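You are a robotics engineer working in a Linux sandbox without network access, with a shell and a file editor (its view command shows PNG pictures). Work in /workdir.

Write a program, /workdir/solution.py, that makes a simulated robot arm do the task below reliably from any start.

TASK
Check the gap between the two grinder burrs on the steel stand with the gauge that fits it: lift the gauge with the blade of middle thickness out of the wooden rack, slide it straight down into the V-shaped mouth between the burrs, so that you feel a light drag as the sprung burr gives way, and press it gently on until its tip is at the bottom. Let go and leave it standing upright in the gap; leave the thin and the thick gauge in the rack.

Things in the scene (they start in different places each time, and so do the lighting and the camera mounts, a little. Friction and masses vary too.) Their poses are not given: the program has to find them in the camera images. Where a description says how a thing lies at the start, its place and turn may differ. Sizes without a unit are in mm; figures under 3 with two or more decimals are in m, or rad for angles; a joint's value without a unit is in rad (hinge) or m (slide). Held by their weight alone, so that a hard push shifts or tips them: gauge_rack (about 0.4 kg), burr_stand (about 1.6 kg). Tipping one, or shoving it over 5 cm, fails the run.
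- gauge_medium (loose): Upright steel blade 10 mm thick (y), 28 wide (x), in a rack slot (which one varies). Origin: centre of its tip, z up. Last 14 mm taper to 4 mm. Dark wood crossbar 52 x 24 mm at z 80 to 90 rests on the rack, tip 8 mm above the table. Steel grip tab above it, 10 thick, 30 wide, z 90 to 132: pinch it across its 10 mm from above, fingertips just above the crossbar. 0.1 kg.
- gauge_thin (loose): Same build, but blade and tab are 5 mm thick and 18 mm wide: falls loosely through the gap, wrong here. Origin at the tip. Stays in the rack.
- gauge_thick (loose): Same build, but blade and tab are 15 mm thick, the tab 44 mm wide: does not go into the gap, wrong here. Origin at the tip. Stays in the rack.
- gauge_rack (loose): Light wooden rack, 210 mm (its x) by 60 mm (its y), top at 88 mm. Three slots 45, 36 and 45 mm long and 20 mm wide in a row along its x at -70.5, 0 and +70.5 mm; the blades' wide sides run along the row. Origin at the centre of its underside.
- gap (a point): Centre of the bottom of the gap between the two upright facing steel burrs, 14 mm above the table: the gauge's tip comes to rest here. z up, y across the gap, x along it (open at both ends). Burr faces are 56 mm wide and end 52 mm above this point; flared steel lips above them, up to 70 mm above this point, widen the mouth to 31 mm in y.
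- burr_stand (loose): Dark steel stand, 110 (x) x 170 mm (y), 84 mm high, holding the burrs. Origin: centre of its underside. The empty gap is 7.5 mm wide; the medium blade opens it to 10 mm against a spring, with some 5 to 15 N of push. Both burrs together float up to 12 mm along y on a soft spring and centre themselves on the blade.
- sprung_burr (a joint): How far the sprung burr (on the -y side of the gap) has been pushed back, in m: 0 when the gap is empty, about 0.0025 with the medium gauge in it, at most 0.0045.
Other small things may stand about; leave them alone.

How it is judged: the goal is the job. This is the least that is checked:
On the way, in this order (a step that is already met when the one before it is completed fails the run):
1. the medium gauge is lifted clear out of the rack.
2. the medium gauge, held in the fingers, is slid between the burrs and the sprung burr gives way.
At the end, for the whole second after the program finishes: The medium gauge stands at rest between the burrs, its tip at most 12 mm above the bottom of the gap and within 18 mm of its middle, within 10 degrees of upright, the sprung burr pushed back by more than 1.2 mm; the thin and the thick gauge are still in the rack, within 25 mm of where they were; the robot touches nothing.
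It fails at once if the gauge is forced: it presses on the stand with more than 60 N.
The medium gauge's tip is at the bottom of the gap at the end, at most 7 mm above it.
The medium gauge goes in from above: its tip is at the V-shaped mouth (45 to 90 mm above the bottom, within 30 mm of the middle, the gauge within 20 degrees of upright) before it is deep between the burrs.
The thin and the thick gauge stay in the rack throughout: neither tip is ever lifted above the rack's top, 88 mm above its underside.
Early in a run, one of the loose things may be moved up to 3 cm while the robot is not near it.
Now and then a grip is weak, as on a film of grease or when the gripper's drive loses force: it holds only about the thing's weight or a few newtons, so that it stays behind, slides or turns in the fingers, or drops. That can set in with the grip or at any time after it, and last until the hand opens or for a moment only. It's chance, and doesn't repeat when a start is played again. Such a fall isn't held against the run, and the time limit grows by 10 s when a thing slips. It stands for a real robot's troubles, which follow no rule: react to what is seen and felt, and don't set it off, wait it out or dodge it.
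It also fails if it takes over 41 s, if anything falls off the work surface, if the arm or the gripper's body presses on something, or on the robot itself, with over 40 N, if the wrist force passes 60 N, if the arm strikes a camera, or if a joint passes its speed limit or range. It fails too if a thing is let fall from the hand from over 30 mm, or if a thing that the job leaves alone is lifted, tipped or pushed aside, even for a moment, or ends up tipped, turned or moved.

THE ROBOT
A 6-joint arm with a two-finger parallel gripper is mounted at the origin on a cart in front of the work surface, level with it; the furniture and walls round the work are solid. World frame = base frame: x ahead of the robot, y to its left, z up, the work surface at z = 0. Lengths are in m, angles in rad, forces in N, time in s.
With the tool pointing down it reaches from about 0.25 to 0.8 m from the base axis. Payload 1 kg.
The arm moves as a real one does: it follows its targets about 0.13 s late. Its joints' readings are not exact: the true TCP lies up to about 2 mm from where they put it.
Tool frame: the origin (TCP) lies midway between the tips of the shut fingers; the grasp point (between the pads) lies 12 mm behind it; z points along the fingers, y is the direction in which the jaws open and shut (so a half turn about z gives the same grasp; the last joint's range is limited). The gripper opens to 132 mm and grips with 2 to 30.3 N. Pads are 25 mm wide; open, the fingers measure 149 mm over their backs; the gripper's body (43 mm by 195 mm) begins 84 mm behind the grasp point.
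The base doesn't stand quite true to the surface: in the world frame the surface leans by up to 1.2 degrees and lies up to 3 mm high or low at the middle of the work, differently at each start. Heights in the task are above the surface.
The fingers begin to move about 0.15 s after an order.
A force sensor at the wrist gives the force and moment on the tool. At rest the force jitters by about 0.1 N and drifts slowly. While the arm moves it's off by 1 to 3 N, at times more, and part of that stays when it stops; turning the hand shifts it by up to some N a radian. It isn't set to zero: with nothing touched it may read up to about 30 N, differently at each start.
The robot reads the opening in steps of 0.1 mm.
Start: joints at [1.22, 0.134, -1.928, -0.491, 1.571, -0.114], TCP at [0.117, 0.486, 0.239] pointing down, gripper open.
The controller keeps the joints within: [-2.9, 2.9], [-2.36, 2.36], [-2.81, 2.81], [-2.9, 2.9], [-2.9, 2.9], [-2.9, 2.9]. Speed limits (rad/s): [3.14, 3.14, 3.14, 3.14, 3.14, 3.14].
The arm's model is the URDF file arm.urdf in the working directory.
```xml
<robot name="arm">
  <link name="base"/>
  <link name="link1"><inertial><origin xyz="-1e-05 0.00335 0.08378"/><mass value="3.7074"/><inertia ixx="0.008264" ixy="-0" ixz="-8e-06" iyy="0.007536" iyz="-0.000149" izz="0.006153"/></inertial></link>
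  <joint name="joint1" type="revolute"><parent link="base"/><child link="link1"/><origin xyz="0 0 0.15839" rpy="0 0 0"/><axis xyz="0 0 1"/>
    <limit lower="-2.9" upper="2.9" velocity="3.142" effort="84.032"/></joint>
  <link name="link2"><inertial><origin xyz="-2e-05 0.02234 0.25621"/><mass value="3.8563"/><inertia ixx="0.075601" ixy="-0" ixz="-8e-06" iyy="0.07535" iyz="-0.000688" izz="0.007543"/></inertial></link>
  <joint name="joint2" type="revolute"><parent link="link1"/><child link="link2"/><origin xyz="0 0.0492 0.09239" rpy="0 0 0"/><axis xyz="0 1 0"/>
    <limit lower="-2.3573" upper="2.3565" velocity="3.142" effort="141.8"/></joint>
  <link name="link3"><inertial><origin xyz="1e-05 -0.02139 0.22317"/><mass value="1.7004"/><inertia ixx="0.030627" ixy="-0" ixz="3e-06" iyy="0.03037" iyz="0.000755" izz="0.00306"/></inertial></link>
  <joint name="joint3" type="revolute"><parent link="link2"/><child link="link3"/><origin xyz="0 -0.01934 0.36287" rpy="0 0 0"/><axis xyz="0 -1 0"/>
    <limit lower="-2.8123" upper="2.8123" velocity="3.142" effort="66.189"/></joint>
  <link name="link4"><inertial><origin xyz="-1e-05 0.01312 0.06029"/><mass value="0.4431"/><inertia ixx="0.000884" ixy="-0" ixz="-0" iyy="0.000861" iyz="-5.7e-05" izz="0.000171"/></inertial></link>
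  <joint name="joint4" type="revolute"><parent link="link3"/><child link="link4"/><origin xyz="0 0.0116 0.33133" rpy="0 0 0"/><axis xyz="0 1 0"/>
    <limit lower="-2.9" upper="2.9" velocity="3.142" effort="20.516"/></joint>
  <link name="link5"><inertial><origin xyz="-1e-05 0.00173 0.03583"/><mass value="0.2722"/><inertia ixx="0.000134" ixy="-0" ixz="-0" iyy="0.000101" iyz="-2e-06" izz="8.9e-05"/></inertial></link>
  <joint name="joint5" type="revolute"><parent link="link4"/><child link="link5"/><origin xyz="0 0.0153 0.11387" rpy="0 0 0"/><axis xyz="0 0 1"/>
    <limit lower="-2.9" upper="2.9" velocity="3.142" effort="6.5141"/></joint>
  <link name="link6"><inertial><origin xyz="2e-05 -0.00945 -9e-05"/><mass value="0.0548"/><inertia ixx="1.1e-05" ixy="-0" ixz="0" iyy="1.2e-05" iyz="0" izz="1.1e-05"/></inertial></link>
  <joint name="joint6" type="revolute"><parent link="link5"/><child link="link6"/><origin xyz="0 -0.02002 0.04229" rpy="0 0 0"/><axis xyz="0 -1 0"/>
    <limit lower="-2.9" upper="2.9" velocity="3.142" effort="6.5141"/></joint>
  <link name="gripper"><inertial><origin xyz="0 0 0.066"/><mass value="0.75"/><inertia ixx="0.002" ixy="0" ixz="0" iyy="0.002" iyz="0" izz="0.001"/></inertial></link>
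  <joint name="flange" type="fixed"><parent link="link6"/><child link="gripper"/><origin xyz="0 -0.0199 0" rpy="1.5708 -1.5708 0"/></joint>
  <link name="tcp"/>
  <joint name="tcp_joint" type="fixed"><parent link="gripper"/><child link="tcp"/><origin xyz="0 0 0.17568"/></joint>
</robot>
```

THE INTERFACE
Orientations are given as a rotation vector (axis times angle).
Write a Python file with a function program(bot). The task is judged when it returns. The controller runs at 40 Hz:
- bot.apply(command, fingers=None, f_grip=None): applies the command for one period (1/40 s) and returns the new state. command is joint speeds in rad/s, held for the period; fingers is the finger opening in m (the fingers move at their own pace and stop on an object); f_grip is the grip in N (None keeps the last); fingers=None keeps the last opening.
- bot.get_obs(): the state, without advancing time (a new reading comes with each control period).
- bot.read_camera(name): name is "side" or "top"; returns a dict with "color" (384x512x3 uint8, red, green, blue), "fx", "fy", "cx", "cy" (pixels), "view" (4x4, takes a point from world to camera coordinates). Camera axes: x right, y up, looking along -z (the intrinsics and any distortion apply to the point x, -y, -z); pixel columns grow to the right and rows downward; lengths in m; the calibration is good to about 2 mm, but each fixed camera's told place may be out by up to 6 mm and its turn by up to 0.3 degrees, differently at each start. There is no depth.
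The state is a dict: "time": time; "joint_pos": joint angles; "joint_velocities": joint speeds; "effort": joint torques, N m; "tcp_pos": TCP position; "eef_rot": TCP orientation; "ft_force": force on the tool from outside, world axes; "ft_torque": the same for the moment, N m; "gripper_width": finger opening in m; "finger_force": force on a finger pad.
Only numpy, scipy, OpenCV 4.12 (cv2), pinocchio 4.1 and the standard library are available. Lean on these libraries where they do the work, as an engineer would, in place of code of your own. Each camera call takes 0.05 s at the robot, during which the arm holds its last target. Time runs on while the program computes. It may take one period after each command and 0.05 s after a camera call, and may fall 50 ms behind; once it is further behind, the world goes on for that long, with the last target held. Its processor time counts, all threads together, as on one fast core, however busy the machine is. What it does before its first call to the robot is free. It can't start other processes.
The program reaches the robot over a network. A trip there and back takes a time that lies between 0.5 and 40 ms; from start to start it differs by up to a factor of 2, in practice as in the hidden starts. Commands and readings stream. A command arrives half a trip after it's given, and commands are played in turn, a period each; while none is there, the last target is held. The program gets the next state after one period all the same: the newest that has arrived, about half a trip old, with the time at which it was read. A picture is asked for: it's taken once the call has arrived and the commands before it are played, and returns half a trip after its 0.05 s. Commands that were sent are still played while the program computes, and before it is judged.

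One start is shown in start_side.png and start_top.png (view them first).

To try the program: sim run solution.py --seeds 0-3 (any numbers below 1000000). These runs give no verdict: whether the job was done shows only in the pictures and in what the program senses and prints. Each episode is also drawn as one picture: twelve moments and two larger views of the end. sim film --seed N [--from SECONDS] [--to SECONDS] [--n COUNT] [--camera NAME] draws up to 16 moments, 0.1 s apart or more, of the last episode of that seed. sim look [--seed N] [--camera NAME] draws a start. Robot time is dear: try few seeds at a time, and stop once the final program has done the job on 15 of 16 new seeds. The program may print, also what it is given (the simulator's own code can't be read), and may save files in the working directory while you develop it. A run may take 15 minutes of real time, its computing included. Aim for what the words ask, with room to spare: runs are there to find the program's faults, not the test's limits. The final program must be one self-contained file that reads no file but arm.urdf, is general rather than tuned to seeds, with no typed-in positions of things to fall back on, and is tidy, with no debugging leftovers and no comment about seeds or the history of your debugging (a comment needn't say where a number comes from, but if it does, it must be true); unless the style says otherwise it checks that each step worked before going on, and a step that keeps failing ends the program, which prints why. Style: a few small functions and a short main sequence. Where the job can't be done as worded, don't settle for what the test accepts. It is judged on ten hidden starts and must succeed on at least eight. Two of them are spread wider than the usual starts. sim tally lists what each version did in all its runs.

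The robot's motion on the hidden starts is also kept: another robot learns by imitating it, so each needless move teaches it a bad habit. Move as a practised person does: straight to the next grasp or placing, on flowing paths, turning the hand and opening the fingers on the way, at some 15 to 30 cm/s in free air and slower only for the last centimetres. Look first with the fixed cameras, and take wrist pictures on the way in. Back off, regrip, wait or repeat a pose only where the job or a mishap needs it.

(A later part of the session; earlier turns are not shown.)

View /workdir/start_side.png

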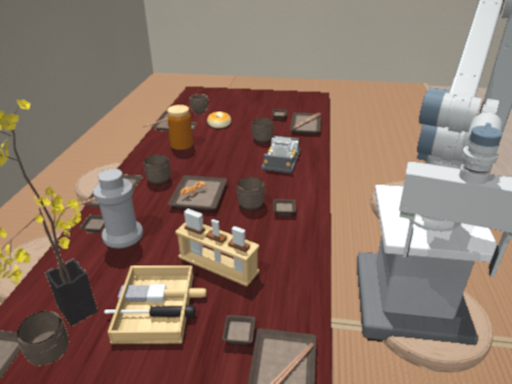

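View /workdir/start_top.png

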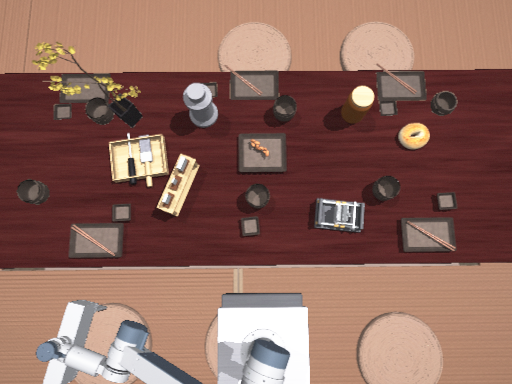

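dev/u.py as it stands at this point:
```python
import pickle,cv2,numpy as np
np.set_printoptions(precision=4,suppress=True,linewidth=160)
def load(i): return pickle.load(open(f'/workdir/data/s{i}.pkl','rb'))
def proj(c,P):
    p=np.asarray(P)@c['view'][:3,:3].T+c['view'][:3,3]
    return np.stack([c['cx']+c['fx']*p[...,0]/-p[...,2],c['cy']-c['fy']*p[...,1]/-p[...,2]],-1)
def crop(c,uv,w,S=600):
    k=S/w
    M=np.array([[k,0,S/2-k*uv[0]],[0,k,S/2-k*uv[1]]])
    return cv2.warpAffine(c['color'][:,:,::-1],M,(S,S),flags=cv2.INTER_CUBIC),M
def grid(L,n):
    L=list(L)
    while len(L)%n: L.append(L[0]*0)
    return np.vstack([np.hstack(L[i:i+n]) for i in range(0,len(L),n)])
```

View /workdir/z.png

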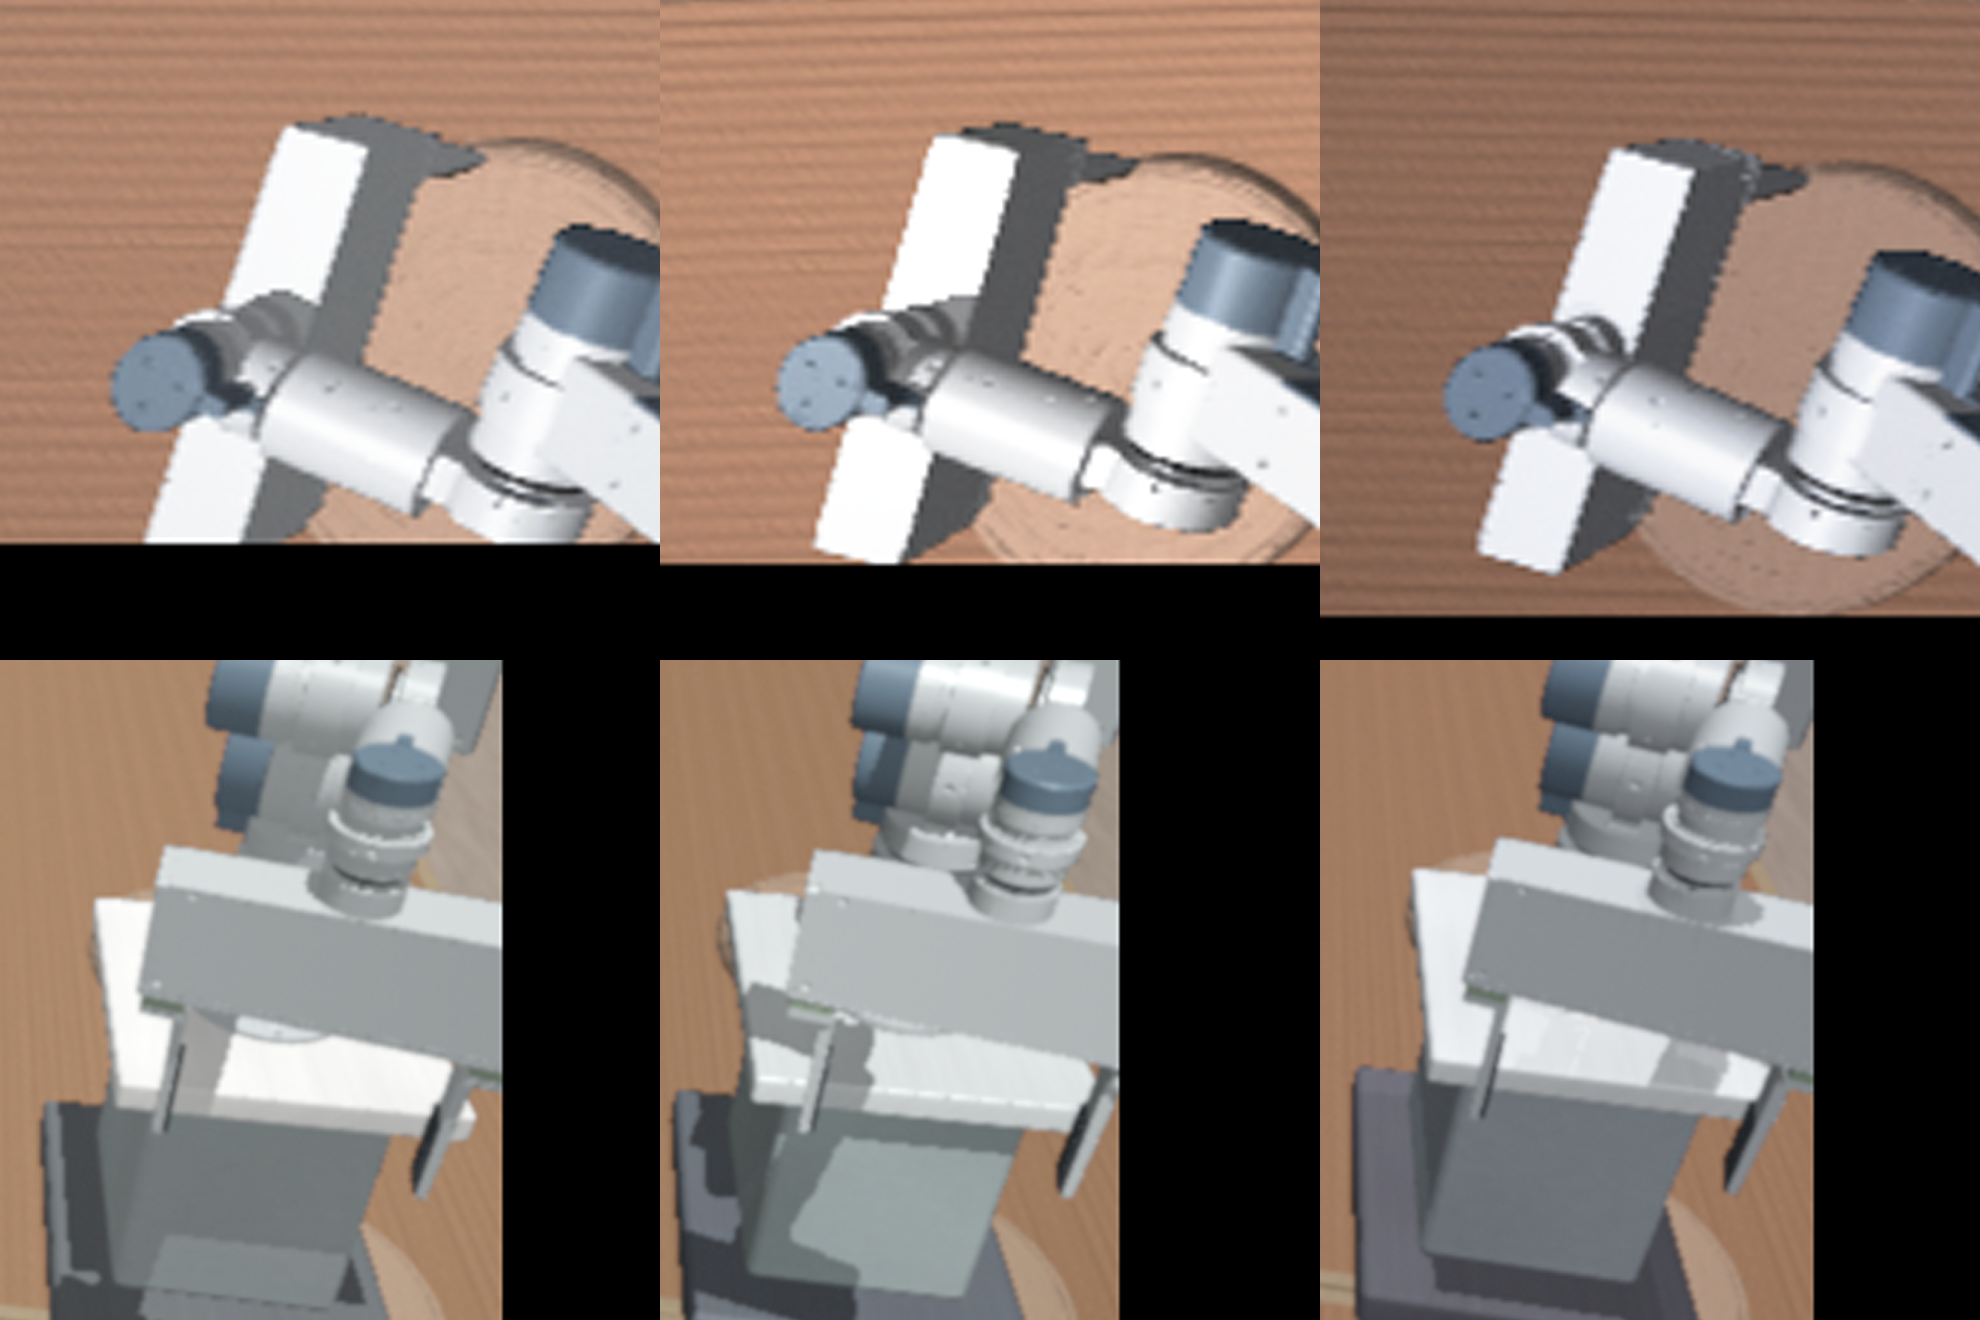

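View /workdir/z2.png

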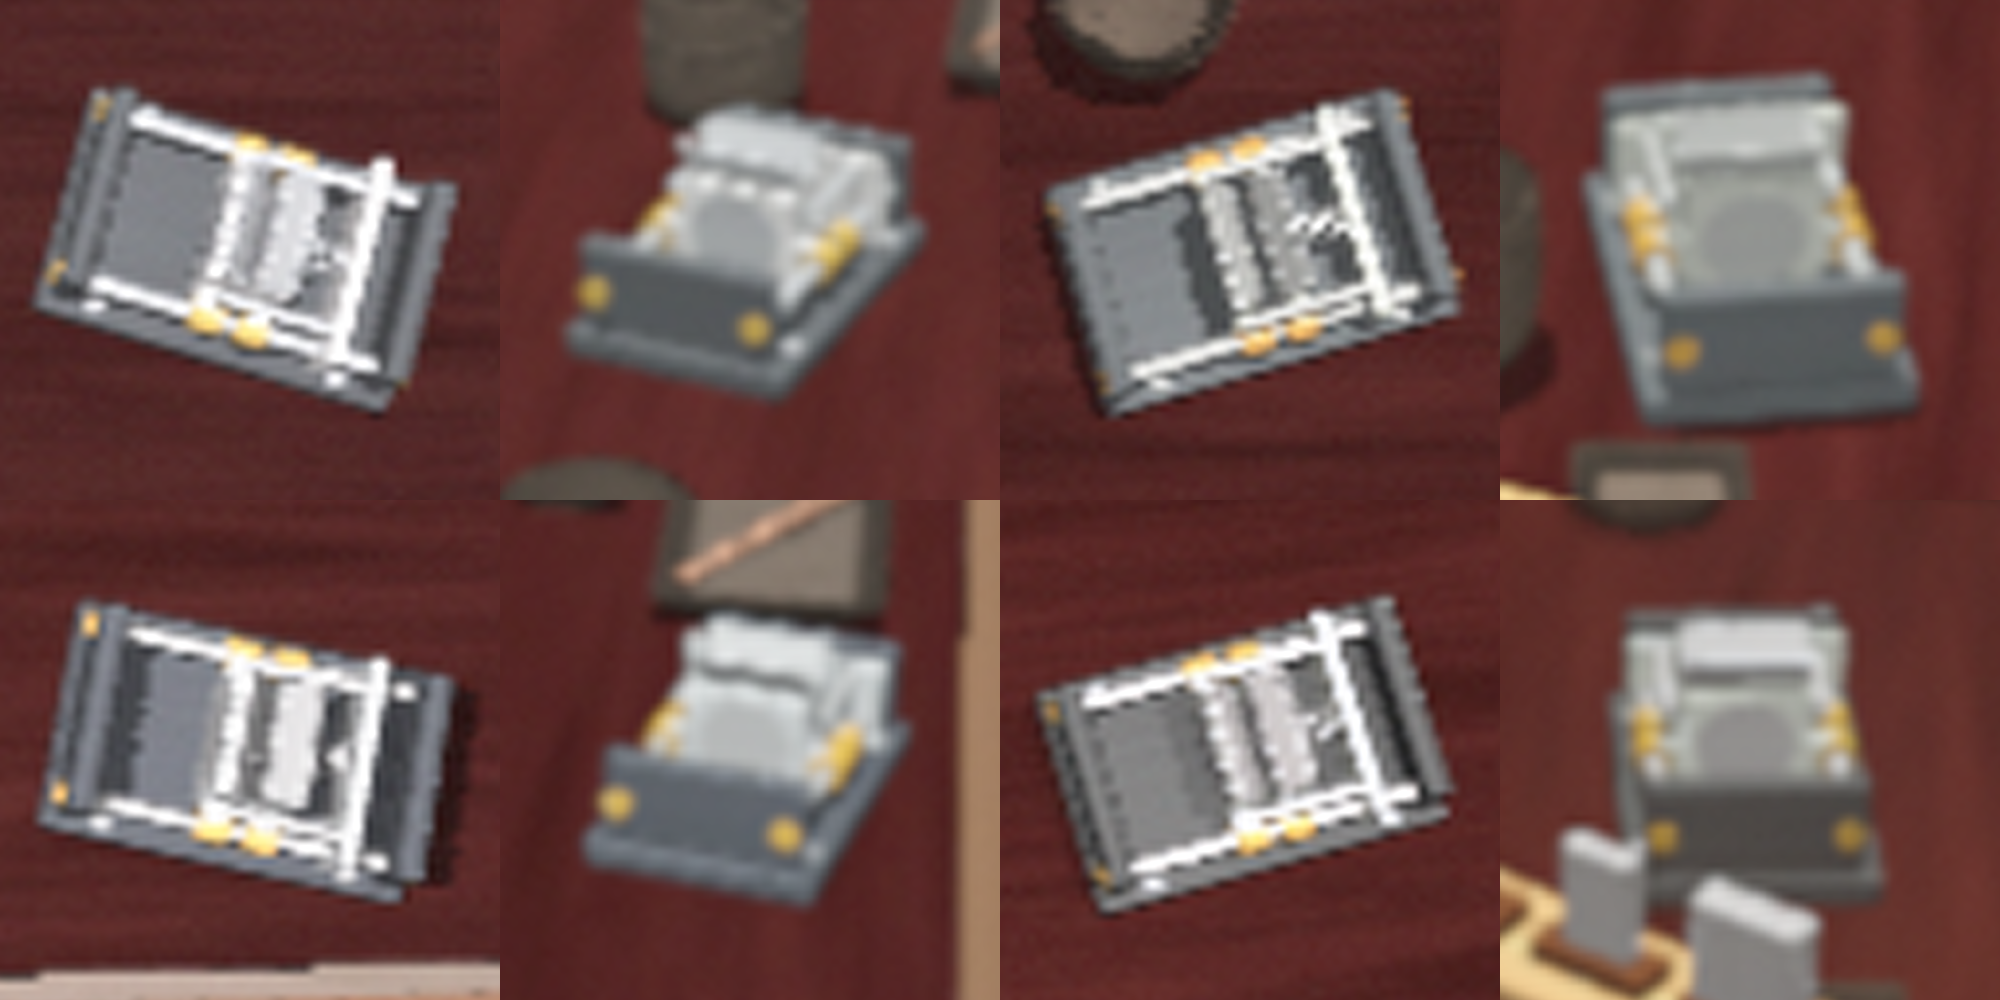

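```bash
cd /workdir; sim film --seed 0 --n 2; ls -la pics; sim tally
```

```text
picture: /workdir/pics/part_0_0.png
total 776
drwxr-xr-x 2 agent agent   4096 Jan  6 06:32 .
drwxr-xr-x 5 agent agent   4096 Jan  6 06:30 ..
-rw-r--r-- 1 agent agent 221258 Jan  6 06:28 look_1.png
-rw-r--r-- 1 agent agent 283261 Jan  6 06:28 look_2.png
-rw-r--r-- 1 agent agent 273431 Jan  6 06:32 part_0_0.png
version 1, dev/grab.py: 2 runs, on seeds 0-1; peak wrist force 0 N, highest fall 0 mm, largest shift of a thing to be left alone 0 mm
version 2, dev/grab.py: 16 runs, on seeds 0-15; peak wrist force 0 N, highest fall 0 mm, largest shift of a thing to be left alone 0 mm
The program as it stands hasn't run.
```

View /workdir/pics/part_0_0.png

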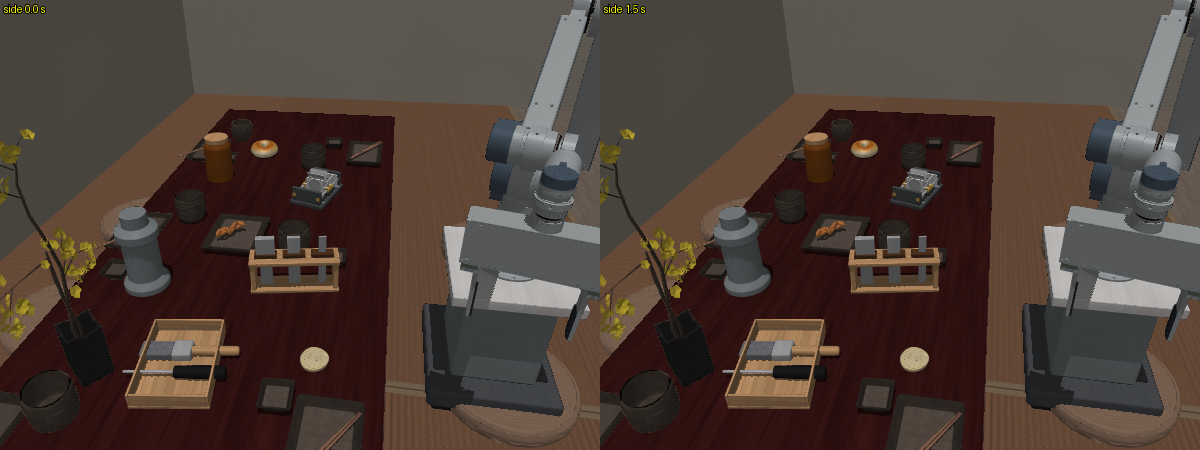

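```bash
cd /workdir/dev; cat > vis.py <<'E'
import cv2, numpy as np, pinocchio as pin
cv2.setNumThreads(1)
MM=1e-3
WOOD,BROWN,STEEL,DARK,BRASS,GREY=(245,210,150),(140,85,55),(205,208,212),(105,107,113),(245,195,90),(225,228,228)
def box(colour,x,y,z):
    x,y=[(-a,a) if np.isscalar(a) else a for a in (x,y)]
    return np.array([(a,b,c) for a in x for b in y for c in z])*MM, colour
def mirrored(colour,x,y,z):
    xs=[x] if np.isscalar(x) else [x,(-x[1],-x[0])]
    ys=[y] if np.isscalar(y) else [y,(-y[1],-y[0])]
    return [box(colour,a,b,z) for a in xs for b in ys]
def gauge(t,bw,tw):
    return [box(STEEL,bw/2,t/2,(0,80)),box(BROWN,26,12,(80,90)),box(STEEL,tw/2,t/2,(90,132))]
FACES=np.array([(0,1,3,2),(4,5,7,6),(0,1,5,4),(2,3,7,6),(0,2,6,4),(1,3,7,5)])
SUB=4
def pose(p,yaw=0.):
    return pin.SE3(pin.exp3(np.array([0,0,yaw])),np.array(p,float))
def placed(model,T):
    return [(c@T.rotation.T+T.translation,col) for c,col in model]
def project(c,P):
    p=np.asarray(P)@c['view'][:3,:3].T+c['view'][:3,3]
    return np.stack([c['cx']-c['fx']*p[...,0]/p[...,2],c['cy']+c['fy']*p[...,1]/p[...,2]],-1)
def eye(c): return -c['view'][:3,:3].T@c['view'][:3,3]
def backproject(c,uv,z):
    ray=np.array([(uv[0]-c['cx'])/c['fx'],(c['cy']-uv[1])/c['fy'],-1])@c['view'][:3,:3]
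    e=eye(c); return e+ray*(z-e[2])/ray[2]
def window(c,boxes,margin):
    uv=project(c,np.concatenate([b[0] for b in boxes]))
    size=c['color'].shape[1::-1]
    lo=np.clip(uv.min(0)-margin,0,size).astype(int); hi=np.clip(uv.max(0)+margin+1,0,size).astype(int)
    return lo,hi
def normals(corners):
    n=corners[:,FACES].mean(2)-corners.mean(1)[:,None]
    return n/np.linalg.norm(n,axis=2,keepdims=True)
def draw_order(c,boxes):
    C=np.array([b[0] for b in boxes])
    return np.lexsort((-np.linalg.norm(C.mean(1)-eye(c),axis=1),np.round(C[:,:,2].min(1)/.004)))
def face_map(c,boxes,win,order):
    lo,hi=win
    C=np.array([b[0] for b in boxes])
    px=np.round(((project(c,C)-lo+.5)*SUB-.5)*16).astype(np.int32)[:,FACES]
    px=np.ascontiguousarray(px)
    facing=(normals(C)*(eye(c)-C[:,FACES].mean(2))).sum(2)>0
    L=np.zeros((hi-lo)[::-1]*SUB,np.uint8)
    for b in order:
        for f in np.flatnonzero(facing[b]):
            cv2.fillConvexPoly(L,px[b,f],int(1+6*b+f),shift=4)
    return L
def palette(boxes):
    C=np.array([b[0] for b in boxes])
    shade=.72+.28*np.clip(normals(C)[...,2:],0,1)
    P=np.zeros((1+6*len(boxes),4)); P[1:,3]=255
    P[1:,:3]=(np.array([b[1] for b in boxes])[:,None]*shade).reshape(-1,3)
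    return P
def paint(L,P):
    rgba=np.take(np.clip(P,0,255).astype(np.uint8).view(np.uint32).ravel(),L).view(np.uint8).reshape(*L.shape,4)
    return cv2.resize(rgba,None,fx=1/SUB,fy=1/SUB,interpolation=cv2.INTER_AREA).astype(np.float32)
def blur(a,s): return cv2.GaussianBlur(a,(0,0),s)
def over(rgba,bg): return rgba[...,:3]+(1-rgba[...,3:]/255)*bg
def nudged(T,d):
    return pin.SE3(pin.exp3(d[3:])@T.rotation,T.translation+d[:3])
PLANAR=np.diag([.0015,.0015,0,0,0,.02])[[0,1,5]]
def fit(c,model,T,steps=PLANAR,iters=6,context=[],dbg=None,soft=.5):
    boxes=lambda T: placed(model,T)+context
    win=lo,hi=window(c,placed(model,T),8)
    img=blur(c['color'][lo[1]:hi[1],lo[0]:hi[0]].astype(np.float32),.7)
    order=draw_order(c,boxes(T)); P=palette(boxes(T))
    for it in range(iters):
        L=face_map(c,boxes(T),win,order)
        rgba=paint(L,P)
        near=cv2.dilate((rgba[...,3]>0).astype(np.uint8),np.ones((3,3)),iterations=2)
        out=(1-near).astype(np.float32)
        bg=blur(img*out[...,None],2.5)/(blur(out,2.5)[...,None]+1e-6)
        lab=L[SUB//2::SUB,SUB//2::SUB].ravel()
        s=np.hypot(.7,soft)
        for _ in range(2):
            r=(img-blur(over(rgba,bg),s)).reshape(-1,3)
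            w=1/(1+(r*r).sum(1)/50**2)
            P[1:,:3]+=(np.stack([np.bincount(lab,w*r[:,k],len(P)) for k in range(3)],1)/(np.bincount(lab,w,len(P))[:,None]+1))[1:]
            P=np.clip(P,0,255)
            rgba=paint(L,P)
        syn=blur(over(rgba,bg),s)
        m=near.ravel()>0
        r=(img-syn).reshape(-1,3)[m]
        J=np.stack([(blur(over(paint(face_map(c,boxes(nudged(T,d)),win,order),P),bg),s)-blur(over(paint(face_map(c,boxes(nudged(T,-d)),win,order),P),bg),s)).reshape(-1,3)[m].ravel()/2 for d in steps],1)
        w=np.repeat(1/(1+(r*r).sum(1)/40**2),3)
        d=np.linalg.solve(J.T@(J*w[:,None])+100*np.eye(len(steps)),J.T@(w*r.ravel()))
        T=nudged(T,d@steps)
    if dbg is not None: dbg.update(img=img,syn=syn,r=r,P=P,d=d,m=m,full=(img-syn))
    return T
def shift_search(c,model,T,reach):
    boxes=placed(model,T)
    win=lo,hi=window(c,boxes,2)
    a,b=window(c,boxes,2+reach)
    img=c['color'][a[1]:b[1],a[0]:b[0]].astype(np.float32)
    table=np.median(img.reshape(-1,3),axis=0)
    rgba=paint(face_map(c,boxes,win,draw_order(c,boxes)),palette(boxes))
    sc=cv2.matchTemplate(img,blur(over(rgba,table).astype(np.float32),.7),cv2.TM_CCOEFF_NORMED)
    _,best,_,at=cv2.minMaxLoc(sc)
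    uv=project(c,T.translation)+at+a-lo
    return best,pin.SE3(T.rotation,backproject(c,uv,T.translation[2]))
E
cat > geo.py <<'E'
from vis import *
def rack(p=None):
    g=dict(b=8,t=8,px=10,py=27,bx=105,by=30); g.update(p or {})
    return [box(WOOD,g['bx'],g['by'],(0,g['b']))]+mirrored(WOOD,(103-g['px'],103),g['py'],(g['b'],88-g['t']))+[box(WOOD,105,30,(88-g['t'],88))]
GA=[gauge(5,18,18),gauge(10,28,30),gauge(15,28,44)]
def rack_full(perm,p=None):
    m=rack(p)
    for k,x in zip(perm,(-.0705,0,.0705)): m=m+placed(GA[k],pose([x,0,.008]))
    return m
SG=dict(b=10,wx=50,wy0=72,wy1=82,wz=52,rx=40,rz=40,rr=4,ry=72,by0=4,by1=20,br=7,cy0=5,cy1=16,cx=33,cz=66,lx=28,ly0=8,ly1=17,lz=83,py=-50,pt=3,px=47,pz=60,oy=0)
def stand(p=None):
    g=dict(SG); g.update(p or {}); globals().update({'_'+k:v for k,v in g.items()})
    m=[box(DARK,55,85,(0,_b))]+mirrored(DARK,_wx,(_wy0,_wy1),(_b,_wz))
    c=mirrored(STEEL,_cx,(_cy0,_cy1),(_b+4,_cz))
    c+=mirrored((255,255,255),(_rx-_rr,_rx+_rr),_ry,(_rz-_rr,_rz+_rr))
    c+=mirrored(BRASS,(_rx+0,_rx+_br),(_by0,_by1),(_rz,_rz+_br))
    c+=mirrored(STEEL,_lx,(_ly0,_ly1),(_cz,_lz))
    c+=[box((255,255,255),_px,(_py-_pt,_py+_pt),(_b+4,_pz))]
    return m+placed(c,pose([0,_oy*MM,0]))
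E
cat > t1.py <<'E'
from u import *
from geo import *
import itertools,time
res={};out=[]
for s in range(16):
    d=load(s);c=d['top']
    for name,model,p in (('rack',rack_full((0,1,2)),[.42,.2,0]),('stand',stand(),[.4,-.24,0])):
        t=time.time()
        sc,T=max((shift_search(c,model,pose(p,y),45) for y in np.radians(np.arange(-40,41,5))),key=lambda a:a[0])
        if name=='rack':
            r=[(shift_search(d['side'],rack_full(pm),T,8)[0],pm) for pm in itertools.permutations(range(3))]
            r.sort(reverse=True); model=rack_full(r[0][1]); res[s,'perm']=r[0][1]; print(r[:2])
        for n in ('top','side'):
            sc2,T2=shift_search(d[n],model,T,8); dbg={}
            t=time.time();T2=fit(d[n],model,T2,dbg=dbg,iters=8,soft=.4 if n=='top' else .8);t=time.time()-t
            res[s,name,n]=T2
            print(s,name,n,round(sc,2),round(sc2,2),T2.translation,np.degrees(pin.log3(T2.rotation)[2]).round(1),dbg['d'],dbg['r'].std().round(1),round(t,3))
            if s<3:
                k=480/max(dbg['img'].shape)
                for q in ('img','syn'): out.append(cv2.warpAffine(np.clip(dbg[q],0,255).astype(np.uint8)[...,::-1],np.array([[k,0,0],[0,k,0]]),(480,480),flags=cv2.INTER_CUBIC))
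pickle.dump(res,open('res.pkl','wb'))
cv2.imwrite('../z.png',grid(out[:16],4))
E
OMP_NUM_THREADS=1 python t1.py
```

View /workdir/z.png

```text
[(0.7247077226638794, (0, 1, 2)), (0.6952531337738037, (0, 2, 1))]
0 rack top 0.87 0.93 [0.5278 0.1736 0.    ] 10.8 [ 0.0022 -0.003   0.0018] 14.4 0.068
0 rack side 0.87 0.72 [0.5203 0.1778 0.    ] 11.0 [ 0.0348 -0.145   0.0262] 19.9 0.094
0 stand top 0.91 0.91 [ 0.536  -0.2821  0.    ] -16.9 [-0.0027 -0.0106 -0.0111] 14.1 0.067
0 stand side 0.91 0.9 [ 0.5285 -0.2712  0.    ] -16.2 [ 0.0591 -0.0601 -0.072 ] 11.7 0.063
[(0.8346803188323975, (0, 2, 1)), (0.8240938186645508, (0, 1, 2))]
1 rack top 0.9 0.95 [0.5697 0.2288 0.    ] -14.6 [ 0.0011 -0.014   0.0071] 14.5 0.068
1 rack side 0.9 0.83 [0.5735 0.2202 0.    ] -14.2 [ 0.0068 -0.0217  0.0124] 18.6 0.116
1 stand top 0.44 0.44 [ 0.4219 -0.2881  0.    ] 4.7 [ 0.0512 -0.116  -0.1355] 2.3 0.064
1 stand side 0.44 -0.14 [ 0.4287 -0.3106  0.    ] 4.4 [ 0.1455  0.8175 -0.1914] 7.2 0.052
[(0.5056523680686951, (0, 2, 1)), (0.5042331218719482, (0, 1, 2))]
2 rack top 0.63 0.64 [0.6199 0.2433 0.    ] -10.5 [ 0.3653 -0.1552  0.0653] 43.4 0.069
2 rack side 0.63 0.51 [0.5789 0.2582 0.    ] -13.5 [ 0.0109 -0.0503  0.1611] 46.1 0.113
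2 stand top 0.88 0.88 [ 0.4034 -0.3241  0.    ] -14.1 [-0.009   0.005   0.0029] 19.0 0.07
2 stand side 0.88 0.87 [ 0.4059 -0.3032  0.    ] -14.4 [-0.0566 -0.369  -0.0248] 16.0 0.062
[(0.7497816681861877, (2, 0, 1)), (0.733999490737915, (1, 0, 2))]
3 rack top 0.85 0.9 [0.4556 0.1631 0.    ] 3.8 [ 0.0014 -0.0118 -0.0049] 12.3 0.06
3 rack side 0.85 0.75 [0.4559 0.1656 0.    ] 1.8 [-0.0029 -0.0317  0.0066] 12.4 0.097
3 stand top 0.87 0.88 [ 0.4976 -0.2516  0.    ] 3.0 [ 0.0209  0.0088 -0.0012] 14.9 0.067
3 stand side 0.87 0.88 [ 0.4985 -0.2609  0.    ] 2.6 [ 0.0341 -0.0617 -0.0679] 9.2 0.057
[(0.7891745567321777, (1, 2, 0)), (0.775606095790863, (0, 2, 1))]
4 rack top 0.87 0.9 [0.4455 0.2087 0.    ] -8.3 [-0.0189 -0.0297  0.0069] 15.7 0.048
4 rack side 0.87 0.79 [0.4513 0.206  0.    ] -7.1 [ 0.0024 -0.0716 -0.0052] 12.9 0.092
4 stand top 0.89 0.9 [ 0.4824 -0.1999  0.    ] -14.6 [-0.0042  0.0091  0.0196] 14.7 0.073
4 stand side 0.89 0.89 [ 0.4909 -0.2085  0.    ] -13.4 [ 0.0587 -0.3213 -0.0457] 9.9 0.073
[(0.7905169129371643, (1, 2, 0)), (0.7697954773902893, (0, 2, 1))]
5 rack top 0.73 0.78 [0.5466 0.295  0.    ] -22.5 [-0.0232 -0.0525  0.0068] 14.6 0.073
5 rack side 0.73 0.79 [0.5478 0.2894 0.    ] -21.9 [0.014  0.0083 0.0122] 14.3 0.137
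5 stand top 0.48 0.51 [ 0.5777 -0.286   0.    ] 32.7 [ 0.1762  0.1966 -0.4782] 42.0 0.079
5 stand side 0.48 0.66 [ 0.5695 -0.2907  0.    ] 33.6 [-0.3198  0.1845  0.0091] 21.8 0.073
[(0.813073992729187, (1, 2, 0)), (0.7877460718154907, (0, 2, 1))]
6 rack top 0.89 0.93 [0.4858 0.2316 0.    ] 9.2 [-0.0192 -0.0153 -0.0014] 12.9 0.066
6 rack side 0.89 0.81 [0.486  0.2289 0.    ] 9.7 [-0.0052 -0.0007  0.001 ] 14.0 0.1
6 stand top 0.85 0.87 [ 0.5304 -0.3243  0.    ] -4.2 [ 0.0239 -0.0008  0.0086] 15.4 0.064
6 stand side 0.85 0.9 [ 0.5281 -0.3351  0.    ] -3.1 [ 0.0735 -0.0428  0.0045] 9.6 0.054
[(0.7511470317840576, (1, 0, 2)), (0.7286334037780762, (2, 0, 1))]
7 rack top 0.82 0.87 [0.5226 0.2566 0.    ] -0.5 [-0.0115 -0.0263 -0.0009] 14.4 0.065
7 rack side 0.82 0.75 [0.5237 0.2497 0.    ] -1.5 [ 0.0114 -0.0226  0.0019] 15.6 0.13
7 stand top 0.87 0.86 [ 0.4114 -0.234   0.    ] -9.5 [0.0175 0.0707 0.0062] 17.2 0.075
7 stand side 0.87 0.87 [ 0.4107 -0.2345  0.    ] -9.5 [ 0.0515 -0.0395 -0.0343] 9.6 0.075
[(0.8067625761032104, (2, 1, 0)), (0.7774266004562378, (1, 2, 0))]
8 rack top 0.84 0.93 [0.5006 0.0914 0.    ] -29.3 [-0.0408 -0.0131  0.0105] 13.3 0.076
8 rack side 0.84 0.81 [0.5001 0.0771 0.    ] -29.7 [ 0.0082 -0.0902 -0.0149] 13.4 0.098
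8 stand top 0.91 0.92 [ 0.4731 -0.1783  0.    ] 9.9 [-0.0036  0.0029  0.0077] 14.7 0.073
8 stand side 0.91 0.71 [ 0.473  -0.2036  0.    ] 9.6 [-0.0273 -0.0216  0.0262] 16.9 0.059
[(0.4919808804988861, (0, 1, 2)), (0.48925966024398804, (1, 0, 2))]
9 rack top 0.56 0.64 [0.6294 0.1662 0.    ] -3.4 [ 0.5135 -0.0511  0.0049] 42.9 0.059
9 rack side 0.56 0.49 [0.5785 0.1883 0.    ] -3.7 [0.0499 0.0626 0.0144] 30.4 0.111
9 stand top 0.59 0.67 [ 0.5836 -0.2368  0.    ] 11.9 [-0.3464 -0.0625 -0.6237] 22.1 0.076
9 stand side 0.59 0.76 [ 0.5746 -0.2226  0.    ] 12.2 [ 0.4637 -0.0283 -0.756 ] 11.6 0.062
[(0.8365771174430847, (2, 0, 1)), (0.8120273947715759, (2, 1, 0))]
10 rack top 0.93 0.96 [0.4867 0.2984 0.    ] 24.9 [ 0.0068 -0.0069 -0.0025] 10.4 0.079
10 rack side 0.93 0.84 [0.4861 0.298  0.    ] 26.0 [-0.0101 -0.0473  0.0168] 18.1 0.136
10 stand top 0.86 0.87 [ 0.5126 -0.2922  0.    ] -12.2 [0.0083 0.0098 0.0136] 17.2 0.078
10 stand side 0.86 0.88 [ 0.5141 -0.2898  0.    ] -11.6 [ 0.0509 -0.1798 -0.045 ] 9.4 0.073
[(0.8421827554702759, (0, 1, 2)), (0.8181136250495911, (1, 0, 2))]
11 rack top 0.9 0.92 [0.4961 0.2261 0.    ] -11.4 [-0.0322 -0.0038 -0.0097] 20.9 0.071
11 rack side 0.9 0.84 [0.5128 0.231  0.    ] -12.8 [-0.0177 -0.0722  0.0228] 18.7 0.123
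11 stand top 0.89 0.9 [ 0.4113 -0.1354  0.    ] -15.7 [-0.0088 -0.0235 -0.0192] 15.8 0.076
11 stand side 0.89 0.84 [ 0.4273 -0.142   0.    ] -15.0 [ 0.0207 -0.0517 -0.0263] 10.0 0.071
[(0.7423781752586365, (1, 0, 2)), (0.7114381194114685, (0, 1, 2))]
12 rack top 0.83 0.91 [0.4164 0.3012 0.    ] 8.9 [0.0003 0.013  0.0024] 18.3 0.065
12 rack side 0.83 0.74 [0.4165 0.3034 0.    ] 8.7 [-0.0157 -0.0058 -0.0026] 20.5 0.105
12 stand top 0.88 0.88 [ 0.4202 -0.2381  0.    ] -11.1 [ 0.0235  0.0735 -0.0375] 16.9 0.075
12 stand side 0.88 0.9 [ 0.4244 -0.2557  0.    ] -9.5 [ 0.0777 -0.0138 -0.081 ] 12.3 0.071
[(0.6937581300735474, (0, 1, 2)), (0.682732343673706, (1, 0, 2))]
13 rack top 0.55 0.83 [0.625  0.2756 0.    ] -10.2 [ 0.008  -0.0264 -0.0084] 13.0 0.072
13 rack side 0.55 0.69 [0.6183 0.2693 0.    ] -9.6 [ 0.0548 -0.0034 -0.0072] 15.9 0.119
13 stand top 0.43 0.13 [ 0.25   -0.1047  0.    ] -2.1 [-0.3447 -0.2875  0.3734] 13.1 0.064
13 stand side 0.43 0.1 [ 0.2505 -0.0358  0.    ] 1.6 [-0.1328  0.0754 -0.0466] 5.8 0.07
[(0.7406396269798279, (1, 0, 2)), (0.7071325182914734, (0, 1, 2))]
14 rack top 0.91 0.94 [0.5468 0.2128 0.    ] 13.2 [-0.0113 -0.0031 -0.0035] 11.0 0.072
14 rack side 0.91 0.74 [0.5542 0.2093 0.    ] 12.3 [-0.0057  0.0209 -0.0317] 16.7 0.096
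14 stand top 0.87 0.88 [ 0.4298 -0.3021  0.    ] 12.5 [-0.001   0.0276 -0.0305] 17.9 0.081
14 stand side 0.87 0.86 [ 0.4398 -0.3163  0.    ] 12.1 [ 0.0069 -0.0771 -0.0261] 12.5 0.065
[(0.7341417074203491, (1, 0, 2)), (0.7110306024551392, (0, 1, 2))]
15 rack top 0.68 0.91 [0.6012 0.1537 0.    ] -6.1 [-0.0412 -0.0619 -0.0163] 12.9 0.065
15 rack side 0.68 0.73 [0.5985 0.155  0.    ] -6.7 [-0.001  -0.031  -0.0246] 15.8 0.113
15 stand top 0.87 0.88 [ 0.4705 -0.0966  0.    ] -15.7 [ 0.0169  0.0424 -0.0022] 18.8 0.049
15 stand side 0.87 0.85 [ 0.4659 -0.0915  0.    ] -15.4 [ 0.0731 -0.0283 -0.1146] 12.0 0.053
```

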